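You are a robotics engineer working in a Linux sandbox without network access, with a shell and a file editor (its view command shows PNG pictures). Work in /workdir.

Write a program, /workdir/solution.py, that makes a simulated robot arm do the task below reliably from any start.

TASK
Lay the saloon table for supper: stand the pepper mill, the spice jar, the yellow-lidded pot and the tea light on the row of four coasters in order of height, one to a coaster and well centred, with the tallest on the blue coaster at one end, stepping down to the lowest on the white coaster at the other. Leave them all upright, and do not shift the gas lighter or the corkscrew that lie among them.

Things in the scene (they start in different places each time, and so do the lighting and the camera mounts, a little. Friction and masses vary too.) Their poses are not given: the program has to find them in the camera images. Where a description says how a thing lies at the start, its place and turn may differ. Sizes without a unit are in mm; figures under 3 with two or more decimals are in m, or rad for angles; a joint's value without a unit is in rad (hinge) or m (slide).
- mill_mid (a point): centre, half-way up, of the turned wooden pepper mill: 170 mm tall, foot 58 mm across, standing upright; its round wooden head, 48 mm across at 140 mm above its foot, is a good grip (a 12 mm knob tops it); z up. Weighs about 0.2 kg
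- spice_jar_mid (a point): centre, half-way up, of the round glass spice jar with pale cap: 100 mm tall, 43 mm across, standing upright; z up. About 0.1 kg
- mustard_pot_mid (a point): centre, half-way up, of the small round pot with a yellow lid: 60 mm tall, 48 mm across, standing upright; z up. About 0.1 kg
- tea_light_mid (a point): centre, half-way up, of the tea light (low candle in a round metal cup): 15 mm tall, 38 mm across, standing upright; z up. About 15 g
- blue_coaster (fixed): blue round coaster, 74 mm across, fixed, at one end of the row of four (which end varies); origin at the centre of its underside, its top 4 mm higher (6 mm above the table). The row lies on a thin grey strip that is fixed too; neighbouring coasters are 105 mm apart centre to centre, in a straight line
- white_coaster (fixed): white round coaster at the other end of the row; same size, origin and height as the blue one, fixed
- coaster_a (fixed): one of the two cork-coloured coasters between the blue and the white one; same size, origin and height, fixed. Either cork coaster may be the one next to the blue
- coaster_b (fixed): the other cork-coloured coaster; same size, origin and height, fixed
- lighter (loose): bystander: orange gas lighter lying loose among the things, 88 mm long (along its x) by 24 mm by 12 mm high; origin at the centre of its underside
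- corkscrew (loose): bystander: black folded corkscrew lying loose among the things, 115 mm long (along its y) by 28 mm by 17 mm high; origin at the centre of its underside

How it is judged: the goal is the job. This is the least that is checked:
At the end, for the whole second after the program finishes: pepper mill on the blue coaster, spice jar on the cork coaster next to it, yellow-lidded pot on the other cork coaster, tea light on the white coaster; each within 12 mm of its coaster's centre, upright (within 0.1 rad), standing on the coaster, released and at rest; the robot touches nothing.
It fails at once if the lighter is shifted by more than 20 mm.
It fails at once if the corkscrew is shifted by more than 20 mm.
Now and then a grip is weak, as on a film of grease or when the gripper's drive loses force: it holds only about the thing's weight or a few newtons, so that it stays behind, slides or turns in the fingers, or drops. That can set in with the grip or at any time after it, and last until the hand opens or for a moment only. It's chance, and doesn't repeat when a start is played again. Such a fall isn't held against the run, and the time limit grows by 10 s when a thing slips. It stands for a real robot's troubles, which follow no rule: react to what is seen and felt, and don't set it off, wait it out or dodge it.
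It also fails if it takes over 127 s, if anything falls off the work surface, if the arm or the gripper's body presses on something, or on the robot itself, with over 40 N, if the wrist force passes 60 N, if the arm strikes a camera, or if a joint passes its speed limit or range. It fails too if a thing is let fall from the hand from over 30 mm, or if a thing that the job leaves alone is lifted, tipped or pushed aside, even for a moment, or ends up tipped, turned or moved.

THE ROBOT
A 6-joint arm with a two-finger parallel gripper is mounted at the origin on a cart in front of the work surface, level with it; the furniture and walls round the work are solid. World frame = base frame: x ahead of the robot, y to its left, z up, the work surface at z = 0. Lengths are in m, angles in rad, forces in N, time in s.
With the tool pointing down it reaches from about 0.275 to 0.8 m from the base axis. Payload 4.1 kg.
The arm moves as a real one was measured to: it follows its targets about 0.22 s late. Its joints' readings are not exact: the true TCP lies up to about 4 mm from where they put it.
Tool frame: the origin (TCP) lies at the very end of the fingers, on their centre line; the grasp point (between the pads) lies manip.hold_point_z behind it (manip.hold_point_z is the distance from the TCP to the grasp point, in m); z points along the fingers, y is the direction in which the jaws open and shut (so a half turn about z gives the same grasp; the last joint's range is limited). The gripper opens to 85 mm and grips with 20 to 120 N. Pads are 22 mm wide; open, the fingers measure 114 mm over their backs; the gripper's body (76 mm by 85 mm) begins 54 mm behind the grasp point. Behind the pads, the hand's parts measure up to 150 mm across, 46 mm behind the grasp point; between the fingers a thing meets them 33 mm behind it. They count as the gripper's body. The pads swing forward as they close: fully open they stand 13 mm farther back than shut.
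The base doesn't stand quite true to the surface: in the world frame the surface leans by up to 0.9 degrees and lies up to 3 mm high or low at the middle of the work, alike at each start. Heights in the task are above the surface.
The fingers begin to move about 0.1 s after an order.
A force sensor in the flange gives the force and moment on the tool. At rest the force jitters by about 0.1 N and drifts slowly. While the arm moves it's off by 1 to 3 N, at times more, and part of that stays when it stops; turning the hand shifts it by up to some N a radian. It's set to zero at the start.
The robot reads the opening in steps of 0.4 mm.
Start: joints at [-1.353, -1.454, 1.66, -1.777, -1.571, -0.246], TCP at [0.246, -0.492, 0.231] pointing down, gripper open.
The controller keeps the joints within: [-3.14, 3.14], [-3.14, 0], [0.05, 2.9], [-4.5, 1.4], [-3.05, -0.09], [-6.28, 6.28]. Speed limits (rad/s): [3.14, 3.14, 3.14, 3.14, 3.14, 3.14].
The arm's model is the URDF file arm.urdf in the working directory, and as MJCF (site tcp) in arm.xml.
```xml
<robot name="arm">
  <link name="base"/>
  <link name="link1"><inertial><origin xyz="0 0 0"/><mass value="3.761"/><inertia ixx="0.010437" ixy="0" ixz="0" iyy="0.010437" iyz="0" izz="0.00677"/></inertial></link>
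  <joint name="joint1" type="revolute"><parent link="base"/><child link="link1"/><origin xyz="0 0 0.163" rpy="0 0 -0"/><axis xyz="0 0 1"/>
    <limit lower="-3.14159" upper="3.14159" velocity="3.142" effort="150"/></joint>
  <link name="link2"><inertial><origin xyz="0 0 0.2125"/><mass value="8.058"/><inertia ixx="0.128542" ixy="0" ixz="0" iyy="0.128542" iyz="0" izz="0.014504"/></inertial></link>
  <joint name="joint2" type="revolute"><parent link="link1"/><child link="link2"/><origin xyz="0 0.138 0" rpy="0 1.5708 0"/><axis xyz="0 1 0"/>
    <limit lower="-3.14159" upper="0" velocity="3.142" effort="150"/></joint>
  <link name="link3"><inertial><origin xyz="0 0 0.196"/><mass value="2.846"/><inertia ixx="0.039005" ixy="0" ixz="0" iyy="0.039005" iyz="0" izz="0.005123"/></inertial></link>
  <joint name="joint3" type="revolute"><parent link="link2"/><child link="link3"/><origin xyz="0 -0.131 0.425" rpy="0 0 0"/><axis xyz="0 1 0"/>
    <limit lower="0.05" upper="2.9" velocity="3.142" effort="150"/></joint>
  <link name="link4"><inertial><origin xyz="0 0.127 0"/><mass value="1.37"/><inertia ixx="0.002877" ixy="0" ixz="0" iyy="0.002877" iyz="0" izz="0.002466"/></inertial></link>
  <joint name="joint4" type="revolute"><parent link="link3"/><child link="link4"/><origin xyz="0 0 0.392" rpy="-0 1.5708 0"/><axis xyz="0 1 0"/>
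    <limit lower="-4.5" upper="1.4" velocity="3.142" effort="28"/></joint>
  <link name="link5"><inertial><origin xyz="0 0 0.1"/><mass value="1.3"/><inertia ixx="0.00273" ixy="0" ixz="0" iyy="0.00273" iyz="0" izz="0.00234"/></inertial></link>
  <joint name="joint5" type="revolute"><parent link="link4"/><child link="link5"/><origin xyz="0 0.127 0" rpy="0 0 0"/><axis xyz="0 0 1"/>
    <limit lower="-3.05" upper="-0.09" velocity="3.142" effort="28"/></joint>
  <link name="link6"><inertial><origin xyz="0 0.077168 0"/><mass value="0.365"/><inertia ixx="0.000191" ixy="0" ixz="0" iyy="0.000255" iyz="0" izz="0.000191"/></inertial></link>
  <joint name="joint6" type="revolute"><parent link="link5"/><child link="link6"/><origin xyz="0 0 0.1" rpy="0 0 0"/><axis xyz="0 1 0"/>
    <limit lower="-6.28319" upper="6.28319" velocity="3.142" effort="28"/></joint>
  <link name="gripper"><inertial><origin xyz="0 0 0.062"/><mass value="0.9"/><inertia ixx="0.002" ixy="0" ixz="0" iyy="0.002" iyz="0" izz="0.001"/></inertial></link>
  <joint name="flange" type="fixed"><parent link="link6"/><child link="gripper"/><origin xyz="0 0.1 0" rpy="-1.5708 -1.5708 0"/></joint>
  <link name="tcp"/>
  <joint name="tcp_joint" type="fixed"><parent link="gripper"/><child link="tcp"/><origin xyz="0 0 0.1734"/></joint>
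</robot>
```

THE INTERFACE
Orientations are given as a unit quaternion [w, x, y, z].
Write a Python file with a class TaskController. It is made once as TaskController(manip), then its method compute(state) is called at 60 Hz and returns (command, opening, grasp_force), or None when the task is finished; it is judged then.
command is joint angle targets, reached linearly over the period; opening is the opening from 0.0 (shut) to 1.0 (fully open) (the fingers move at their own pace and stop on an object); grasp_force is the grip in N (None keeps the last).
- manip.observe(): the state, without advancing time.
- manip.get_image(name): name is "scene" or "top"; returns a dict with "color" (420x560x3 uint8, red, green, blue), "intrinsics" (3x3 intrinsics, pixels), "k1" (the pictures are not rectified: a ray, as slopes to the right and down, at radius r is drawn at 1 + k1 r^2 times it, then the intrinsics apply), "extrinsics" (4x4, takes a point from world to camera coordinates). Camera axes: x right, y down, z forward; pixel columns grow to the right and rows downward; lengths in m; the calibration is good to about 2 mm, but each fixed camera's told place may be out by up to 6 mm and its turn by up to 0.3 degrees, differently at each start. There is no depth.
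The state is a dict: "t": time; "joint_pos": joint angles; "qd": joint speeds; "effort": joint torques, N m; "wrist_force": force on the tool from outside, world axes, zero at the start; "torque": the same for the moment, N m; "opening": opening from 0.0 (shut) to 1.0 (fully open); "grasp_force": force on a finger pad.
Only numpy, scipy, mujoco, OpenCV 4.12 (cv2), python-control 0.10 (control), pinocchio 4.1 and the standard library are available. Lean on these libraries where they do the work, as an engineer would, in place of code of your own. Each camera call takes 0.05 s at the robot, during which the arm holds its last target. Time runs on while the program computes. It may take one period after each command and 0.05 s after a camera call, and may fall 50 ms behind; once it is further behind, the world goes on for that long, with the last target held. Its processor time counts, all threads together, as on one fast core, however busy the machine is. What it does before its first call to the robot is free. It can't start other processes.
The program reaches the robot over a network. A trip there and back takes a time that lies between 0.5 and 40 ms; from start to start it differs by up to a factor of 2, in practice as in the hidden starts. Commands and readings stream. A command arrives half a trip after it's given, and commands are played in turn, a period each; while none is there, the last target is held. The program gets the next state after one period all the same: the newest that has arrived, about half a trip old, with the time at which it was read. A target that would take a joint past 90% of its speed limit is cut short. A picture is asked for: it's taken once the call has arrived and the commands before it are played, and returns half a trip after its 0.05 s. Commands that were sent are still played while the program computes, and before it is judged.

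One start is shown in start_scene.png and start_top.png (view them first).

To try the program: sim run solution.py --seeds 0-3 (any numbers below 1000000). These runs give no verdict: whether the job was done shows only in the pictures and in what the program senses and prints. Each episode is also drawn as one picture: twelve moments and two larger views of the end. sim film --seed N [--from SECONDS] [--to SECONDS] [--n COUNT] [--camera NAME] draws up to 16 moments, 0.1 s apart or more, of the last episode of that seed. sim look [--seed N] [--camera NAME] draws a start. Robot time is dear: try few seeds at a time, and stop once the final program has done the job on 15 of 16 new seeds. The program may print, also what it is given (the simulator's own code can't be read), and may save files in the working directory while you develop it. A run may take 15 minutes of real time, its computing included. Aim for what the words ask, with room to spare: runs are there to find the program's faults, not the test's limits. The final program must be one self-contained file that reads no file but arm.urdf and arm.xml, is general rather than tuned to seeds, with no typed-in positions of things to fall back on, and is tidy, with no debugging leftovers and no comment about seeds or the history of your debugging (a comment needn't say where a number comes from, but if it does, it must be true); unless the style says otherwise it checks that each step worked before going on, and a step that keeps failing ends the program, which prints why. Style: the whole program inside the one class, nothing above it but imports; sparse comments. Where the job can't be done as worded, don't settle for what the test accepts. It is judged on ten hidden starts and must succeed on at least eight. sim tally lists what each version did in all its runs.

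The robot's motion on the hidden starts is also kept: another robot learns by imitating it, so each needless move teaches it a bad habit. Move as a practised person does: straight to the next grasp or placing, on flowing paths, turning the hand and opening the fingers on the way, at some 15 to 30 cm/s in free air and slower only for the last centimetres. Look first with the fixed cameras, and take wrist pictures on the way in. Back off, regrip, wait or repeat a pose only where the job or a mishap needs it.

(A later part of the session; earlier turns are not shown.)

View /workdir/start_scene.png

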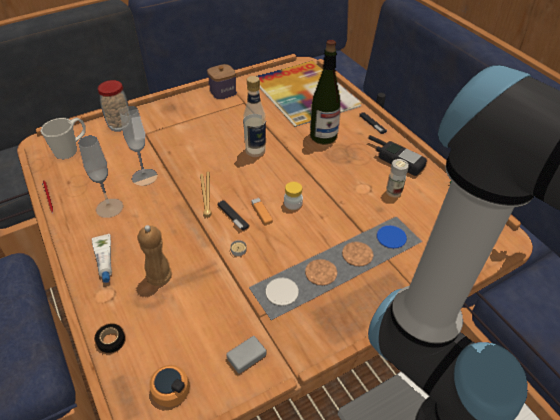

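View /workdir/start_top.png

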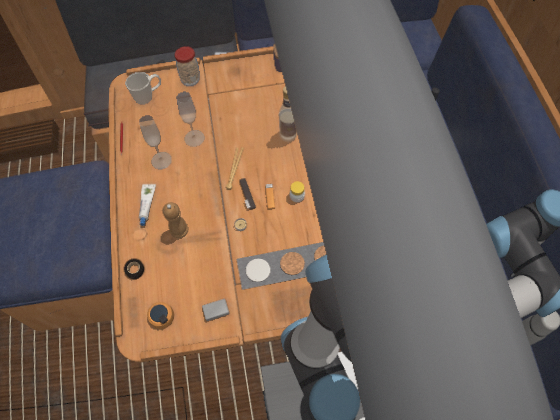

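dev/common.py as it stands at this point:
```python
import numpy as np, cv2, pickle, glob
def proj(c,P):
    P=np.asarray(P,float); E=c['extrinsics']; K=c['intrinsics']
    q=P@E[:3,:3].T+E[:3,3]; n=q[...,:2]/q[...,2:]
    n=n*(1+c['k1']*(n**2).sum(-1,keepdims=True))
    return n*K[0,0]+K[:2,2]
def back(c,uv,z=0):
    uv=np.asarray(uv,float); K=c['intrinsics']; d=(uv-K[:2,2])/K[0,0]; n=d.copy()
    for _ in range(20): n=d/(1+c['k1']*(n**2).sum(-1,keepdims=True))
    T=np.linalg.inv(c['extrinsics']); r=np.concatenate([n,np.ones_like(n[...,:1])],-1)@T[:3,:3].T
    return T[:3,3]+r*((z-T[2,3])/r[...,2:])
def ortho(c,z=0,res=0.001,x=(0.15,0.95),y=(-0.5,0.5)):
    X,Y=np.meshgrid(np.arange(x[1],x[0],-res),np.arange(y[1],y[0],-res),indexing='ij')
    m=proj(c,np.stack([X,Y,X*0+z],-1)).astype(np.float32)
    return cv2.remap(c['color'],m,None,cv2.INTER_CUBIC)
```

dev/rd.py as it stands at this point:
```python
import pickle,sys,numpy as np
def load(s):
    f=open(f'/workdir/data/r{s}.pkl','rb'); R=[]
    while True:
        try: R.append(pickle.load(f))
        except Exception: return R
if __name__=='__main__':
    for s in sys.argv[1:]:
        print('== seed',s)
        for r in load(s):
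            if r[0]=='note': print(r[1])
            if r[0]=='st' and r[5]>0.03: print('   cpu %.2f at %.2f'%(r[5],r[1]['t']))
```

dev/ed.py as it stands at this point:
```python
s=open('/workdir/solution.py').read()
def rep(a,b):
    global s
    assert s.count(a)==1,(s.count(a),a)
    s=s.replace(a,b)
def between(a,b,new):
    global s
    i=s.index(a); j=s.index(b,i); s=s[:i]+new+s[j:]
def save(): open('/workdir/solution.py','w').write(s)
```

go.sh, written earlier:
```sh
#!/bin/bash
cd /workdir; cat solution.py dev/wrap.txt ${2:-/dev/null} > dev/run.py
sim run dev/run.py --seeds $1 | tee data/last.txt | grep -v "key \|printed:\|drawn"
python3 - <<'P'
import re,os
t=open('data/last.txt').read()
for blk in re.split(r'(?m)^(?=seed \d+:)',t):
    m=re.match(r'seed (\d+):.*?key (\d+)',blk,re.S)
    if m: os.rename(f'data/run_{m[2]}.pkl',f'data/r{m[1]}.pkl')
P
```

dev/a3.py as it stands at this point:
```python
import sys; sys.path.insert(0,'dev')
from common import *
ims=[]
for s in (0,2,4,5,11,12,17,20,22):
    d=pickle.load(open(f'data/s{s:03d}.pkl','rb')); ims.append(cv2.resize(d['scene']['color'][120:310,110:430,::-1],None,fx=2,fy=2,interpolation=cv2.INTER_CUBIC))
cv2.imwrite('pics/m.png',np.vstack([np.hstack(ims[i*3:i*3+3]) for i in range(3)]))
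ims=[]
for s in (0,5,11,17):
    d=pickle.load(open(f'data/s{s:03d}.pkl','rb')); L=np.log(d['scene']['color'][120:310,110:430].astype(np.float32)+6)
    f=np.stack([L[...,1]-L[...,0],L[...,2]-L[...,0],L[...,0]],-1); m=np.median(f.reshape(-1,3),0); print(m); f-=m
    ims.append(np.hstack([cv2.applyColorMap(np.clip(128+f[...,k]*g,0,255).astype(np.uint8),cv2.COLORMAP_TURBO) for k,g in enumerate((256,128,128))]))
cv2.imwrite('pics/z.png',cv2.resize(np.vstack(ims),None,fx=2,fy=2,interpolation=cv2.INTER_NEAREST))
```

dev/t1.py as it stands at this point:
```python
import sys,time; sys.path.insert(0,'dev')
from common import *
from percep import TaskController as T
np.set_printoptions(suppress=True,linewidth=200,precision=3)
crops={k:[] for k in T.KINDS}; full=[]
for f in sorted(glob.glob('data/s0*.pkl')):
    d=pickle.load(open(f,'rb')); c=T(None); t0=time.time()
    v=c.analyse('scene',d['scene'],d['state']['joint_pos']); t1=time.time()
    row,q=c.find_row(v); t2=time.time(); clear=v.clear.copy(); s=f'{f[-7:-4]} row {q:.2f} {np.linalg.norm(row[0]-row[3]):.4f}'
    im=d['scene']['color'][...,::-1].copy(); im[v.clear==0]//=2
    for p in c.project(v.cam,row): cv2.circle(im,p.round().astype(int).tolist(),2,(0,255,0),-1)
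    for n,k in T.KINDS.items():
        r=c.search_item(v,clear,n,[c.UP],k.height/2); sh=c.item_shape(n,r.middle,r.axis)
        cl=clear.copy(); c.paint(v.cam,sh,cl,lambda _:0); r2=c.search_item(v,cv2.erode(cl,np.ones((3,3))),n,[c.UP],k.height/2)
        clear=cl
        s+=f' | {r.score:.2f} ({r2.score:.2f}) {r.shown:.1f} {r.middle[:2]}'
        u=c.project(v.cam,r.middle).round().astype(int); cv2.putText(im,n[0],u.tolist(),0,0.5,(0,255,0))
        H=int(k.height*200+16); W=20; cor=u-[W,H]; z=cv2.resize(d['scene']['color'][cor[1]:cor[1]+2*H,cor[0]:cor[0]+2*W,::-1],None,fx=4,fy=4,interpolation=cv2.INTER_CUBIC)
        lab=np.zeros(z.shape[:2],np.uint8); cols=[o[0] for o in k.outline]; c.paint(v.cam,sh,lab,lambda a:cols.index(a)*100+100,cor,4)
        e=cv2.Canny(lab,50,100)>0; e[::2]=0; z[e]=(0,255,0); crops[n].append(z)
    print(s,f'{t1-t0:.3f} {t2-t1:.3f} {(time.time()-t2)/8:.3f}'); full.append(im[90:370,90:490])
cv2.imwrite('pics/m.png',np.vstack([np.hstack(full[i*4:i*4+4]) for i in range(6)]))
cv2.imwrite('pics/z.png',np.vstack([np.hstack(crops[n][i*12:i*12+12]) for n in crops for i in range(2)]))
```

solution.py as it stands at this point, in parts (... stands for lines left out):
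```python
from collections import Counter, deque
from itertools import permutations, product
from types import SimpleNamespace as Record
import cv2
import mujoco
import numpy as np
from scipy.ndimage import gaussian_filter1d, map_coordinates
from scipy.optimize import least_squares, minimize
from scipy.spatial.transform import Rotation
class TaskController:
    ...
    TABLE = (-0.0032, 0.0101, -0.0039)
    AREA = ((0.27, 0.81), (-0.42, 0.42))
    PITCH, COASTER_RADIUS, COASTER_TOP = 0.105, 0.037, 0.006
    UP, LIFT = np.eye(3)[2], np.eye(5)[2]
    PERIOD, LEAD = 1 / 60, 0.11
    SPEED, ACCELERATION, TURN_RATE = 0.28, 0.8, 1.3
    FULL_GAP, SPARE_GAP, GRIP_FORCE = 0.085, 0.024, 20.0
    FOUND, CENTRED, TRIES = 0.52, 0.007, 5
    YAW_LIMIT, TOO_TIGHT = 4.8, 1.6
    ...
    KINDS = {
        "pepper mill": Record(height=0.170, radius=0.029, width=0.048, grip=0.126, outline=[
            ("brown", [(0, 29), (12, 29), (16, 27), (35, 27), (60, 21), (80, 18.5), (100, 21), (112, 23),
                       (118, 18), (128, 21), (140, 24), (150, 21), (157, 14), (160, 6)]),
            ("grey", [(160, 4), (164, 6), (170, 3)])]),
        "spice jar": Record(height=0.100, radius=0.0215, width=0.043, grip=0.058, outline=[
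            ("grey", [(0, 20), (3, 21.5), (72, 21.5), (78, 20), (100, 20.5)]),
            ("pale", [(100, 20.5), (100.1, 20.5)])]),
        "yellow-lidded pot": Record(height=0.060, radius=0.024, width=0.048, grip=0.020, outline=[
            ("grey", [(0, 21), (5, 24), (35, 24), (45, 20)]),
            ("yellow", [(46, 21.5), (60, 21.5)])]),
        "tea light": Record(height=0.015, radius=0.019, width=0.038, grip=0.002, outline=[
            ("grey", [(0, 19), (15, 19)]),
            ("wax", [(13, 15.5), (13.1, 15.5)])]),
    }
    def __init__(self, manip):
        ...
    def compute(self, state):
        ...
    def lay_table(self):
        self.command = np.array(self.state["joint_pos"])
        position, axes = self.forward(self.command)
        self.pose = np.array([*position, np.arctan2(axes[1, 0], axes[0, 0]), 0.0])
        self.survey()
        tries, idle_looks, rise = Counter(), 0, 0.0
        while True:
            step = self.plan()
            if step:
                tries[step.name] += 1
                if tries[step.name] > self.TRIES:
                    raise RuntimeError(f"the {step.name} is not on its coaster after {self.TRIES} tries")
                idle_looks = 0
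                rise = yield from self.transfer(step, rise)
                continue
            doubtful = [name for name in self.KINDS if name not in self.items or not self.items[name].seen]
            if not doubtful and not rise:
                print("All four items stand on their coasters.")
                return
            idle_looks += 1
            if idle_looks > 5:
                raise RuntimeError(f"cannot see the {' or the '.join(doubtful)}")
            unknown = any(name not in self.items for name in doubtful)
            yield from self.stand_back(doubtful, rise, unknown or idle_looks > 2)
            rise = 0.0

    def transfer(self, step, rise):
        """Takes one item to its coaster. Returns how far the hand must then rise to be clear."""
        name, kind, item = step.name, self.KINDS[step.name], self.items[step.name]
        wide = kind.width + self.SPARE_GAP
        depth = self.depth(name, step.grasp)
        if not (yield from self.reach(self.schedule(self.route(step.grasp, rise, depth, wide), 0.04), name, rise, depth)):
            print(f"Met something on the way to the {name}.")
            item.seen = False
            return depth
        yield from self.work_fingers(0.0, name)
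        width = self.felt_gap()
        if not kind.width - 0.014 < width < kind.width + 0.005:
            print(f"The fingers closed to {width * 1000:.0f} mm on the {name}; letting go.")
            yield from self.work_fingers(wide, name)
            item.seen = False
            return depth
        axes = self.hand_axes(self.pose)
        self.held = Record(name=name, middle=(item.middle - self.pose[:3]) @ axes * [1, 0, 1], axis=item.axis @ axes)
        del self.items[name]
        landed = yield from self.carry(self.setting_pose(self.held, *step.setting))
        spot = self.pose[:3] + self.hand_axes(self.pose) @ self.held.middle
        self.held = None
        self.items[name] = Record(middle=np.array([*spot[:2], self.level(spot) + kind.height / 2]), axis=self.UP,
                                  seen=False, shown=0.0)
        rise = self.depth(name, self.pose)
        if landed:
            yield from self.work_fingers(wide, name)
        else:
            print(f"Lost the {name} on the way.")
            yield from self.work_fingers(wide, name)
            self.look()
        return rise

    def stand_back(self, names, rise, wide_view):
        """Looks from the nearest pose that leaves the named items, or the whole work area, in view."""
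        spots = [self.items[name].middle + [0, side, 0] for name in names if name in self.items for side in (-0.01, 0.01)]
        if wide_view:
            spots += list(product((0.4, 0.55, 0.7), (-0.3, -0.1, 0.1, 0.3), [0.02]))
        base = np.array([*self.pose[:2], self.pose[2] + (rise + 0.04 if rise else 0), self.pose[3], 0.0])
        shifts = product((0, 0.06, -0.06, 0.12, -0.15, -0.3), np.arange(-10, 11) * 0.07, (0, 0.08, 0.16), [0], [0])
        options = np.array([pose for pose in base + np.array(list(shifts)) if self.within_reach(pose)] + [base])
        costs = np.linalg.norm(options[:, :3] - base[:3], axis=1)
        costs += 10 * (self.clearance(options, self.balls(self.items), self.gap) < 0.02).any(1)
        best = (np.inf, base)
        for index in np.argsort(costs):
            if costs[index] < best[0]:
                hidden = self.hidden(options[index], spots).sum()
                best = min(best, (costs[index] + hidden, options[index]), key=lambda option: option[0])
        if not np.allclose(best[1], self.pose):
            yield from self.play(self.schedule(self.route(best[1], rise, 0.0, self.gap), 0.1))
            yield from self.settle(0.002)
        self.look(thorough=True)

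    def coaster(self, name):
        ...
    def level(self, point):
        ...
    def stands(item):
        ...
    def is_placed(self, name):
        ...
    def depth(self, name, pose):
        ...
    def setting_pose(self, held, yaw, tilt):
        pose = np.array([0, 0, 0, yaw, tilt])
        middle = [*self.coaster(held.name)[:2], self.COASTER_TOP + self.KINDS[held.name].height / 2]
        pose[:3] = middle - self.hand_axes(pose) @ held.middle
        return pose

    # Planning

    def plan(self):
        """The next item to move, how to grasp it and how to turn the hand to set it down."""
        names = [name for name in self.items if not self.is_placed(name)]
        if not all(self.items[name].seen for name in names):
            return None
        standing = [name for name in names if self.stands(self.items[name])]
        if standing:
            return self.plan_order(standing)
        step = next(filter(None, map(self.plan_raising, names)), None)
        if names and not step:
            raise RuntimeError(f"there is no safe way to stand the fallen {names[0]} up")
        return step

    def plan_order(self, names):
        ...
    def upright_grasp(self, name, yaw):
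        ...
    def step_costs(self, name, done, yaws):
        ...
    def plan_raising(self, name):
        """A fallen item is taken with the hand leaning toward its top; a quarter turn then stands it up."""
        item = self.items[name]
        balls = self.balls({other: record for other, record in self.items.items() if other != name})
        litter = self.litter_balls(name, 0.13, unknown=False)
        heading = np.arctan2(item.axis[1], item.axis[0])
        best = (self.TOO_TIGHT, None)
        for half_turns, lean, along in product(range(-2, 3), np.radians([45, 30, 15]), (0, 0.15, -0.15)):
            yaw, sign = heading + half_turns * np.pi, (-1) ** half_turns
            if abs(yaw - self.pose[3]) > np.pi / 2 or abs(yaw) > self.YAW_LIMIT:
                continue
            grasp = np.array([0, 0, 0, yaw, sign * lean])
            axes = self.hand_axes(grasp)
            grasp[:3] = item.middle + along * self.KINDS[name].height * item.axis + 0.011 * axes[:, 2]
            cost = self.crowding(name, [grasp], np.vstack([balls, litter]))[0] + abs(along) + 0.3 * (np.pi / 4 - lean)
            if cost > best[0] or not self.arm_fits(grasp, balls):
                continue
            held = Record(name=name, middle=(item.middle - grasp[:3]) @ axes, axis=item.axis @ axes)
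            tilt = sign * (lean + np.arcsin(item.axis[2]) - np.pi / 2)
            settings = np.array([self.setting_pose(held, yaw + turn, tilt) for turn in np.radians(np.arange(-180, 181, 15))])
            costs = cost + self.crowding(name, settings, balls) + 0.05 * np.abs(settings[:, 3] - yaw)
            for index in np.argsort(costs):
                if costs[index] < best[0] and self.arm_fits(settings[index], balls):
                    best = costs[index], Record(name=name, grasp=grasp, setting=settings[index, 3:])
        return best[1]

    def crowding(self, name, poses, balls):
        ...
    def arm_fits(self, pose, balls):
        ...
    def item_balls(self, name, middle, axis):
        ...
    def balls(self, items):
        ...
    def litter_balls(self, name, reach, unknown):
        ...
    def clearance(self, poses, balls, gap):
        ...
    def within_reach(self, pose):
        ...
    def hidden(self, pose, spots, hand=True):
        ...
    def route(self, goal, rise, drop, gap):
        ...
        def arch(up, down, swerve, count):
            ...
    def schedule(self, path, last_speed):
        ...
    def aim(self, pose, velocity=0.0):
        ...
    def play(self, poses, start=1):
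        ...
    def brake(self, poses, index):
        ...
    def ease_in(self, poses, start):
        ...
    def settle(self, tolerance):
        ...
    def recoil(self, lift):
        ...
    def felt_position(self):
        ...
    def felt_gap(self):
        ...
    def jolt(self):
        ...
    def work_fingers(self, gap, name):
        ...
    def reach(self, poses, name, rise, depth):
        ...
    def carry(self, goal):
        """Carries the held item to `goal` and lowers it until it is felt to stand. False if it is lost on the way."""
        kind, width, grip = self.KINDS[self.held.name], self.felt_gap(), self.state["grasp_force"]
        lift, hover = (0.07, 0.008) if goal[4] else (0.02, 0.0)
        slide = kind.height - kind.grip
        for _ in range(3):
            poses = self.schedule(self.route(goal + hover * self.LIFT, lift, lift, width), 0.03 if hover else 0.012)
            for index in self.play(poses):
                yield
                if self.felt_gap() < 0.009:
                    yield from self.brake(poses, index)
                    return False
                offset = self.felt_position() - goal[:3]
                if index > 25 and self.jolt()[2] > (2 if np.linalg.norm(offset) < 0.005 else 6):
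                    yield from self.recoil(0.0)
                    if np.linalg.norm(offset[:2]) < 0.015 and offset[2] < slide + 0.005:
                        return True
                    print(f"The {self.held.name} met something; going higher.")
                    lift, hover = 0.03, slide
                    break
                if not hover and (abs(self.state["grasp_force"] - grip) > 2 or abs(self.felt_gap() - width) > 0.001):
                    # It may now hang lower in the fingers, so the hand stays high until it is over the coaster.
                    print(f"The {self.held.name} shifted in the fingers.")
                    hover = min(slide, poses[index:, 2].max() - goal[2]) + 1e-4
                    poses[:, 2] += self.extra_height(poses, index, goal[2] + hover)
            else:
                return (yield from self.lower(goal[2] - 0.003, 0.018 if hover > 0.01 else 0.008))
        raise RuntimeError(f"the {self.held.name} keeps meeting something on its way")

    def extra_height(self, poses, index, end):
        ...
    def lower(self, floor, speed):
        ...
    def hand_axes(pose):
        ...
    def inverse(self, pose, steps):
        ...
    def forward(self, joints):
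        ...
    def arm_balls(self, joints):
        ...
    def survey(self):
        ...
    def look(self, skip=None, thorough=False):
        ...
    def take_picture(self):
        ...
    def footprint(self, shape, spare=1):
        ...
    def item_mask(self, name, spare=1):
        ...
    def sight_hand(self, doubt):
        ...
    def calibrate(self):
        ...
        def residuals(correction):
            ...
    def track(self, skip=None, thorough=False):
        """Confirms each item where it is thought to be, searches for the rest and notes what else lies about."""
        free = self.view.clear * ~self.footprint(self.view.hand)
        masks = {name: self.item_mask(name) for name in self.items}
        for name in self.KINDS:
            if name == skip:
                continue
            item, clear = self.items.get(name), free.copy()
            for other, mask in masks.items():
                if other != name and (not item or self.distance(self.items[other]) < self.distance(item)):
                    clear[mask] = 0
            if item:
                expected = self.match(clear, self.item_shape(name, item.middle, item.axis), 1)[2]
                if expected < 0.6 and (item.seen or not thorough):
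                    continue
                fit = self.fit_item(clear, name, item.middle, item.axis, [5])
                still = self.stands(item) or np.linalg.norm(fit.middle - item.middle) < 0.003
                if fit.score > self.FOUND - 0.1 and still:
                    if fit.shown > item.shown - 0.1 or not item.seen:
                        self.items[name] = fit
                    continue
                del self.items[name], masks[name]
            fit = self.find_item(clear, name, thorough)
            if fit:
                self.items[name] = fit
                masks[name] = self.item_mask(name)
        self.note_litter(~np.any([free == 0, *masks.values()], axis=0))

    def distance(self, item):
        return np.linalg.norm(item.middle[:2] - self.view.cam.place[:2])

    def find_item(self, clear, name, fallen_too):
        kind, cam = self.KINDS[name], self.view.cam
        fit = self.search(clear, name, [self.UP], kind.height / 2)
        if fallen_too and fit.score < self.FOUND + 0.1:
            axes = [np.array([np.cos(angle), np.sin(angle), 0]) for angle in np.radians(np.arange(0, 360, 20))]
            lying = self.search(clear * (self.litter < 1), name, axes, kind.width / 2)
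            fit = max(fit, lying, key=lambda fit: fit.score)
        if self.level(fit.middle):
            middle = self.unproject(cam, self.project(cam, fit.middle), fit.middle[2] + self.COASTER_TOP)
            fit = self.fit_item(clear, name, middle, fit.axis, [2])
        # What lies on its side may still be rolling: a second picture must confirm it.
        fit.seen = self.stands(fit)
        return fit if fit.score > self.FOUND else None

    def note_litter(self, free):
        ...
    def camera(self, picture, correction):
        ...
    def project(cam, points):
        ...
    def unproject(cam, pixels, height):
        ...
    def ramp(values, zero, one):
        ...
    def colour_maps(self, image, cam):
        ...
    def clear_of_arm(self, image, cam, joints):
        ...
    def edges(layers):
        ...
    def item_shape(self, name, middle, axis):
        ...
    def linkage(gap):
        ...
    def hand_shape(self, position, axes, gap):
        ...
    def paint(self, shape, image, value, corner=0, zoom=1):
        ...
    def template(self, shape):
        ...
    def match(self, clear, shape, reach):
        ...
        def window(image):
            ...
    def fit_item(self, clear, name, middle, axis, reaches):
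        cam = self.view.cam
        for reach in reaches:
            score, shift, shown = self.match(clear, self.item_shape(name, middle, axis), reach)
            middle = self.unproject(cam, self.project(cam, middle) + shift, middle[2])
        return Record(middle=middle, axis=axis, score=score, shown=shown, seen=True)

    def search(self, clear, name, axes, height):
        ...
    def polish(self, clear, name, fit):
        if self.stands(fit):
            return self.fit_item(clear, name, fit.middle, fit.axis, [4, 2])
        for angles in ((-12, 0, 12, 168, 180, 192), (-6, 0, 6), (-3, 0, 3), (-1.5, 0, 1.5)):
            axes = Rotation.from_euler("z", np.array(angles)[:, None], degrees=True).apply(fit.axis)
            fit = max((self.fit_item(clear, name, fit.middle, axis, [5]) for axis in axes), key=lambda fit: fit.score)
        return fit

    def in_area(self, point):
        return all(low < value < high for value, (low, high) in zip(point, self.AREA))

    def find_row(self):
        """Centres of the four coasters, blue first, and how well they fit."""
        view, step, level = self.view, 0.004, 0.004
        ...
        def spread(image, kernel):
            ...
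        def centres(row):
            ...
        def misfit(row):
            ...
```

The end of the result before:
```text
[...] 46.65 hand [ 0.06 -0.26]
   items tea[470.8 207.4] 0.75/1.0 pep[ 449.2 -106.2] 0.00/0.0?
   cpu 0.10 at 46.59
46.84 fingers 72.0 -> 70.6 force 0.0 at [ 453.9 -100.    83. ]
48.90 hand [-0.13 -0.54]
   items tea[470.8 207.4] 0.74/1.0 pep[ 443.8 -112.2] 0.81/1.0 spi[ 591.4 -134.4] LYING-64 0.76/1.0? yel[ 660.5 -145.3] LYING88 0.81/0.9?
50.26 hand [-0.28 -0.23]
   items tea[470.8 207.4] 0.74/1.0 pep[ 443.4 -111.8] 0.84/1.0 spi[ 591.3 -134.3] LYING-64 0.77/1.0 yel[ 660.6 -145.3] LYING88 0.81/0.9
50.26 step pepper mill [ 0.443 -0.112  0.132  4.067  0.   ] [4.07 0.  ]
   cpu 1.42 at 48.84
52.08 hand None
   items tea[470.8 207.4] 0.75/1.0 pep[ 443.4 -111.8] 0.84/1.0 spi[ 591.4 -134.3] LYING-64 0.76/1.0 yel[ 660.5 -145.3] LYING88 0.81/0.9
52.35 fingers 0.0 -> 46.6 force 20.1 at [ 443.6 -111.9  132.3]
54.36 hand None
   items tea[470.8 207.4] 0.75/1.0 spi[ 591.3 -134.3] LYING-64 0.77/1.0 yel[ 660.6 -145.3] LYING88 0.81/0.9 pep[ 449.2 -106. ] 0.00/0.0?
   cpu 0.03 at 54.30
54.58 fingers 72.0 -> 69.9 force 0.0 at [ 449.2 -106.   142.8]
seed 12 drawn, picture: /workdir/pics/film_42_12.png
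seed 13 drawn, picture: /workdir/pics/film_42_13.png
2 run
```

```bash
cd /workdir; cat > dev/pp.py <<'E'
import sys; sys.path.insert(0,'dev')
from common import *
from rd import load
ims=[]
for a in sys.argv[1:]:
    s,t=a.split(':'); pics=[r for r in load(s) if r[0]=='pic']; r=min(pics,key=lambda r:abs(r[3]['t']-float(t)))
    z=cv2.resize(r[2]['color'][130:330,160:460,::-1],None,fx=3,fy=3,interpolation=cv2.INTER_CUBIC); cv2.putText(z,a,(5,20),0,.7,(255,255,255)); ims.append(z)
if len(ims)%2: ims.append(ims[0]*0)
cv2.imwrite('pics/m.png',np.vstack([np.hstack(ims[i:i+2]) for i in range(0,len(ims),2)]))
E
python3 dev/pp.py 12:12.5 12:49.9 12:59 13:12.7 13:24.8 13:50.2
```

View /workdir/pics/m.png

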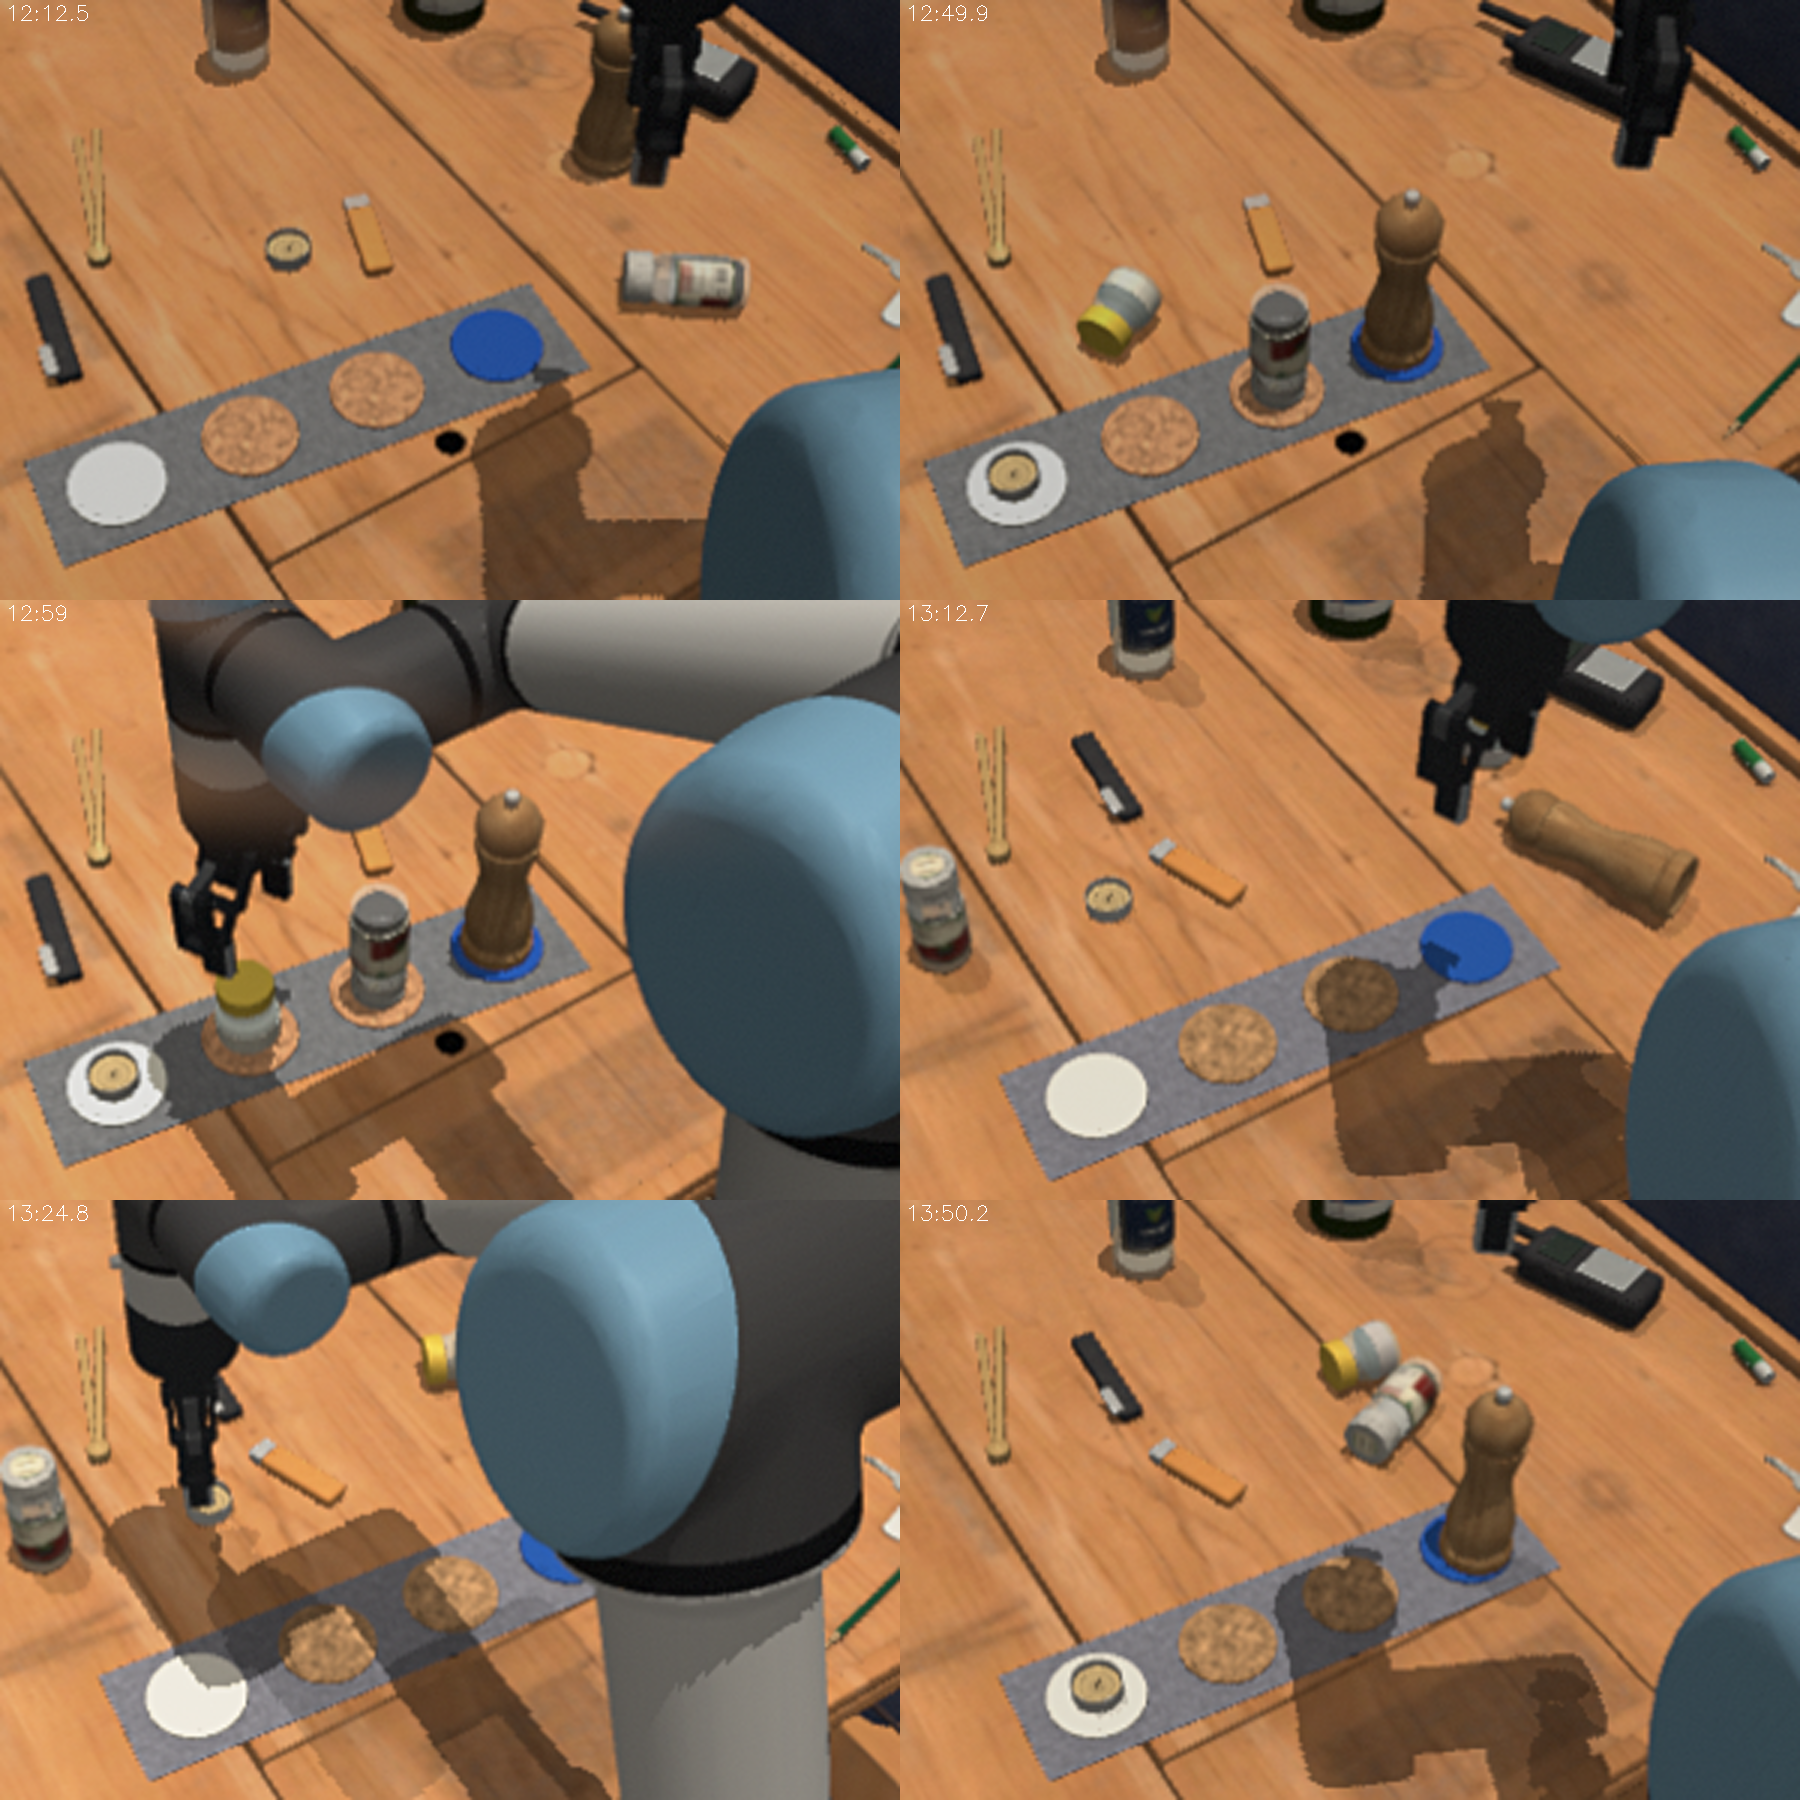

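```bash
cd /workdir; python3 - <<'E'
import sys; sys.path.insert(0,'dev')
from ed import *
rep('''    def in_area(self''','''    def patterning(self, middle, axis):
        """How much the colour changes along the jar's side near one end: little on the cap, much at the label."""
        kind, cam = self.KINDS["spice jar"], self.view.cam
        side = np.cross(axis, cam.place - middle)
        side /= np.linalg.norm(side)
        angles = np.linspace(-0.7, 0.7, 7)[:, None]
        around = kind.radius * (np.sin(angles) * side + np.cos(angles) * np.cross(side, axis))
        points = middle + around[:, None] + np.outer(np.linspace(0.034, 0.046, 7), axis)
        colours = cv2.remap(self.view.picture["color"], self.project(cam, points).astype(np.float32), None, cv2.INTER_LINEAR)
        return np.log(colours + 6.0).std(1).mean()

    def in_area(self''')
save()
E
cat > dev/t4.py <<'E'
import sys; sys.path.insert(0,'.'); sys.path.insert(0,'dev')
from common import *
from rd import load
from solution import TaskController as T
class M:
    def __init__(s,p,st): s.p=p; s.st=st
    def get_image(s,n): return s.p
    def observe(s): return s.st
def mk(p,st):
    c=T(M(p,st)); c.state=st; c.take_picture(); return c
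n='spice jar'
def show(tag,c,f): print(tag,np.round(f.axis,2),'%.2f top %.3f bottom %.3f'%(f.score,c.patterning(f.middle,f.axis),c.patterning(f.middle,-f.axis)))
for f in sorted(glob.glob('data/s0*.pkl')):
    d=pickle.load(open(f,'rb')); c=mk(d['scene'],d['state']); show(f,c,c.search(c.view.clear,n,[c.UP],.05))
for s,t,xy,ang in ((12,12.5,(.438,-.215),52),(12,25.5,(.438,-.215),52),(13,50.2,(.591,-.134),116),(12,49.9,(.487,.047),None)):
    r=min([r for r in load(s) if r[0]=='pic'],key=lambda r:abs(r[3]['t']-t)); c=mk(r[2],r[3]); c.correction=r[4]; c.take_picture()
    ax=c.UP if ang is None else np.array([np.cos(np.radians(ang)),np.sin(np.radians(ang)),0])
    show((s,t),c,c.fit_item(c.view.clear,n,np.array([*xy,.056 if ang is None else .0215]),ax,[5,2]))
E
python3 dev/t4.py
```

```text
data/s000.pkl [0. 0. 1.] 0.79 top 0.021 bottom 0.079
data/s001.pkl [0. 0. 1.] 0.85 top 0.014 bottom 0.111
data/s002.pkl [0. 0. 1.] 0.58 top 0.047 bottom 0.162
data/s003.pkl [0. 0. 1.] 0.80 top 0.059 bottom 0.183
data/s004.pkl [0. 0. 1.] 0.76 top 0.023 bottom 0.136
data/s005.pkl [0. 0. 1.] 0.79 top 0.023 bottom 0.151
data/s006.pkl [0. 0. 1.] 0.78 top 0.012 bottom 0.107
data/s007.pkl [0. 0. 1.] 0.80 top 0.023 bottom 0.091
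data/s008.pkl [0. 0. 1.] 0.71 top 0.044 bottom 0.133
data/s009.pkl [0. 0. 1.] 0.88 top 0.020 bottom 0.138
data/s010.pkl [0. 0. 1.] 0.72 top 0.028 bottom 0.128
data/s011.pkl [0. 0. 1.] 0.82 top 0.018 bottom 0.212
data/s012.pkl [0. 0. 1.] 0.80 top 0.037 bottom 0.243
data/s013.pkl [0. 0. 1.] 0.82 top 0.049 bottom 0.183
data/s014.pkl [0. 0. 1.] 0.79 top 0.018 bottom 0.057
data/s015.pkl [0. 0. 1.] 0.80 top 0.024 bottom 0.181
data/s016.pkl [0. 0. 1.] 0.85 top 0.028 bottom 0.077
data/s017.pkl [0. 0. 1.] 0.83 top 0.024 bottom 0.180
data/s018.pkl [0. 0. 1.] 0.80 top 0.061 bottom 0.142
data/s019.pkl [0. 0. 1.] 0.88 top 0.022 bottom 0.102
data/s020.pkl [0. 0. 1.] 0.79 top 0.027 bottom 0.183
data/s021.pkl [0. 0. 1.] 0.78 top 0.040 bottom 0.268
data/s022.pkl [0. 0. 1.] 0.72 top 0.021 bottom 0.082
data/s023.pkl [0. 0. 1.] 0.76 top 0.031 bottom 0.171
(12, 12.5) [0.62 0.79 0.  ] 0.76 top 0.032 bottom 0.231
(12, 25.5) [0.62 0.79 0.  ] 0.00 top 0.009 bottom 0.020
(13, 50.2) [-0.44  0.9   0.  ] 0.64 top 0.020 bottom 0.160
(12, 49.9) [0. 0. 1.] 0.69 top 0.220 bottom 0.056
```

```bash
cd /workdir; python3 - <<'E'
import sys; sys.path.insert(0,'dev')
from ed import *
between("        tries, idle_looks, rise","    def transfer(",'''        tries, looks, rise = Counter(), 0, 0.0
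        while True:
            step = self.plan(patient=looks < 3)
            if step:
                tries[step.name] += 1
                if tries[step.name] > self.TRIES:
                    raise RuntimeError(f"the {step.name} is not on its coaster after {self.TRIES} tries")
                looks, rise = 0, (yield from self.transfer(step, rise))
                continue
            doubtful = [name for name in self.KINDS if name not in self.items or not self.items[name].seen]
            if not doubtful and not rise:
                break
            if looks > self.TRIES:
                raise RuntimeError(f"cannot make out the {' or the '.join(doubtful)}")
            yield from self.stand_back(doubtful, rise, looks)
            looks, rise = looks + 1, 0.0
        jar = self.items["spice jar"]
        if jar.inverted:
            raise RuntimeError("the spice jar stands on its cap")
        print("All four items stand on their coasters.")

''')
rep("if not kind.width - 0.014 < width < kind.width + 0.005:","if not kind.width - 0.014 < width < 2 * kind.radius + 0.005:")
rep("""        self.held = Record(name=name, middle=(item.middle - self.pose[:3]) @ axes * [1, 0, 1], axis=item.axis @ axes)
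""","""        self.held = Record(name=name, middle=(item.middle - self.pose[:3]) @ axes * [1, 0, 1], axis=item.axis @ axes,
                           last_felt=self.pose[:3])
""")
rep("""        spot = self.pose[:3] + self.hand_axes(self.pose) @ self.held.middle
""","""        spot = (self.pose[:3] if landed else self.held.last_felt) + self.hand_axes(self.pose) @ self.held.middle
""")
between("        rise = self.depth(name, self.pose)","    def stand_back(",'''        if not landed:
            print(f"Lost the {name} on the way.")
        yield from self.work_fingers(wide, name)
        return self.depth(name, self.pose)

''')
between("    def stand_back(","        shifts = product",'''    def stand_back(self, names, rise, attempt):
        """Looks from the nearest pose that leaves the named items, or failing that the whole work area, in view."""
        spots = [self.items[name].middle + [0, side, 0] for name in names if name in self.items for side in (-0.01, 0.01)]
        if any(name not in self.items or attempt and self.stands(self.items[name]) for name in names):
            spots += list(product((0.4, 0.55, 0.7), (-0.3, -0.1, 0.1, 0.3), [0.02]))
        base = np.array([*self.pose[:2], self.pose[2] + (rise + 0.04 if rise else 0), self.pose[3], 0.0])
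''')
rep("""        pose[:3] = middle - self.hand_axes(pose) @ held.middle
""","""        pose[:3] = middle - self.hand_axes(pose) @ held.middle
        pose[2] = max(pose[2], self.COASTER_TOP + 0.013 * abs(np.sin(tilt)))
""")
between("    def plan(self)","        standing = [name",'''    def plan(self, patient):
        """The next item to move, how to grasp it and how to set it down. If patient, mislaid items are found first."""
        names = [name for name in self.items if not self.is_placed(name)]
        if patient and not all(self.items[name].seen for name in names):
            return None
        names = [name for name in names if self.items[name].seen]
''')
rep("(0, 0.15, -0.15)","(0, 0.15, -0.15, 0.3, -0.3)")
rep("""        lift, hover = (0.07, 0.008) if goal[4] else (0.02, 0.0)
        slide = kind.height - kind.grip
""","""        slide = kind.height - kind.grip
        # The lift is straight for as long as an item that stayed behind would be between the fingers.
        rise, drop, hover = (0.07, 0.06, 0.008) if goal[4] else (max(slide - 0.01, 0.02), 0.02, 0.0)
""")
rep("goal + hover * self.LIFT, lift, lift, width)","goal + hover * self.LIFT, rise, drop, width)")
rep("lift, hover = 0.03, slide","rise, hover = 0.03, slide")
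rep("""                offset = self.felt_position() - goal[:3]
""","""                offset = self.felt_position() - goal[:3]
                if self.felt_gap() > width - 0.003:
                    self.held.last_felt = goal[:3] + offset
""")
between("            item, clear = self.items.get(name), free.copy()","    def distance(",'''            item, others = self.items.get(name), [other for other in masks if other != name]
            if item:
                nearer = [masks[other] for other in others if self.distance(self.items[other]) < self.distance(item)]
                clear = free * ~np.any(nearer, axis=0)
                expected = self.match(clear, self.item_shape(name, item.middle, item.axis), 1)[2]
                if expected < 0.6 and (item.seen or not thorough):
                    continue
                fit = self.fit_item(clear, name, item.middle, item.axis, [5])
                still = self.stands(item) or np.linalg.norm(fit.middle - item.middle) < 0.003
                if fit.score > self.FOUND - (0.1 if item.seen or self.is_placed(name) else 0) and still:
                    if fit.shown > item.shown - 0.1 or not item.seen:
                        self.items[name] = fit
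                    continue
                item.seen = False
            clear = free * ~np.any([masks[other] for other in others if self.items[other].seen or self.is_placed(other)], axis=0)
            fit = self.find_item(clear, name, thorough)
            if fit:
                self.items[name] = fit
                masks[name] = self.item_mask(name)
        self.note_litter(~np.any([free == 0, *masks.values()], axis=0))

''')
rep("""            axes = [np.array([np.cos(angle), np.sin(angle), 0]) for angle in np.radians(np.arange(0, 360, 20))]
            lying = self.search(clear * (self.litter < 1), name, axes, kind.width / 2)
""","""            slope = (kind.width / 2 - kind.radius) / (0.8 * kind.height)
            axes = [np.array([np.cos(angle), np.sin(angle), slope]) for angle in np.radians(np.arange(0, 360, 20))]
            lying = self.search(clear * (self.litter < 1), name, axes, (kind.width / 2 + kind.radius) / 2)
            if lying.inverted:
                lying.axis = -lying.axis
""")
rep("""        return Record(middle=middle, axis=axis, score=score, shown=shown, seen=True)
""","""        inverted = name == "spice jar" and self.patterning(middle, axis) > 1.3 * self.patterning(middle, -axis)
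        return Record(middle=middle, axis=axis, score=score, shown=shown, seen=True, inverted=inverted)
""")
rep("""        jar = self.items["spice jar"]
        if jar.inverted:
            raise RuntimeError("the spice jar stands on its cap")""","""        if self.items["spice jar"].inverted:
            raise RuntimeError("the spice jar seems to stand on its cap")""")
save()
d=open('dev/dry.py').read().replace("c.plan()","c.plan(True)"); open('dev/dry.py','w').write(d)
t=open('dev/topple.txt').read().replace("        s.held=held\n","        s.held=held; held.last_felt=pose[:3]\n").replace("+[i.middle[None,:2] for i in s.items.values()]+[s.co","+[(i.middle+i.axis*k)[None,:2] for i in s.items.values() for k in (-.08,.08)]+[s.co")
open('dev/topple.txt','w').write(t)
E
cat > dev/push.txt <<'E'

Logged = TaskController
class TaskController(Logged):
    """Test rig: presses each item on its coaster to find the force at which it slides in the grip; then fakes a 20 mm slide."""
    def carry(s, goal):
        r = yield from super().carry(goal)
        for _ in range(10): yield
        f0=s.state['wrist_force'][2]; z0=s.pose[2]; F=[]
        while s.state['wrist_force'][2]-f0<45 and s.pose[2]>z0-(0.003 if s.held.name=='tea light' else 0.006):
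            s.aim(s.pose-s.LIFT*0.004/60); yield; F.append(s.state['wrist_force'][2]-f0)
        print(s.held.name,'pushed %.1f mm'%((z0-s.pose[2])*1000),np.round(F[::8]))
        yield from s.recoil(0.001)
        return r
E
dev/go.sh 14 dev/push.txt; dev/go.sh 15-16 dev/topple.txt; tail -3 data/last.txt
```

```text
seed 14: ran (30.09 s, 0.31 s of it while the program computed)
  peaks (forces smoothed over 0.04 s; joint_speed as a share of its limit): {'wrist_N': 48.08, 'joint_speed': 0.26}
    pepper mill pushed 4.7 mm [ 0.  2.  7. 14. 21. 28. 33. 38. 38.]
    tea light pushed 3.1 mm [ 0.  2.  7. 14. 21. 29.]
    yellow-lidded pot pushed 3.3 mm [ 0.  3.  9. 18. 26. 35. 46.]
    spice jar pushed 3.1 mm [ 1.  4. 11. 21. 30. 39.]
    All four items stand on their coasters.
    t=28.7 FINAL {'pep': ([0.4, -1.9], 0.72), 'tea': ([1.2, 1.6], 0.64), 'yel': ([1.1, -1.2], 0.81), 'spi': ([1.4, -0.9], 0.59)}
1 run
seed 15: ran (67.06 s, 3.88 s of it while the program computed)
  peaks (forces smoothed over 0.04 s; joint_speed as a share of its limit): {'wrist_N': 13.96, 'joint_speed': 0.47}
    Lost the pepper mill on the way.
    Lost the spice jar on the way.
    Lost the yellow-lidded pot on the way.
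    The tea light shifted in the fingers.
    All four items stand on their coasters.
    t=65.7 FINAL {'tea': ([-1.2, 1.7], 0.72), 'pep': ([3.3, -0.2], 0.82), 'spi': ([-1.7, 1.8], 0.71), 'yel': ([-1.9, -0.7], 0.78)}
seed 16: ran (64.4 s, 12.49 s of it while the program computed)
  peaks (forces smoothed over 0.04 s; joint_speed as a share of its limit): {'wrist_N': 8.63, 'joint_speed': 0.69}
    Lost the spice jar on the way.
    Lost the yellow-lidded pot on the way.
    Lost the pepper mill on the way.
    Giving up: cannot make out the pepper mill
    t=54.3 FINAL {'tea': ([-0.8, 1.5], 0.77), 'pep': ([162.0, 409.9], 0.58), 'spi': ([-0.1, 0.0], 0.74), 'yel': ([-1.5, 4.4], 0.82)}
2 run
seed 15 drawn, picture: /workdir/pics/film_45_15.png
seed 16 drawn, picture: /workdir/pics/film_45_16.png
2 run
```

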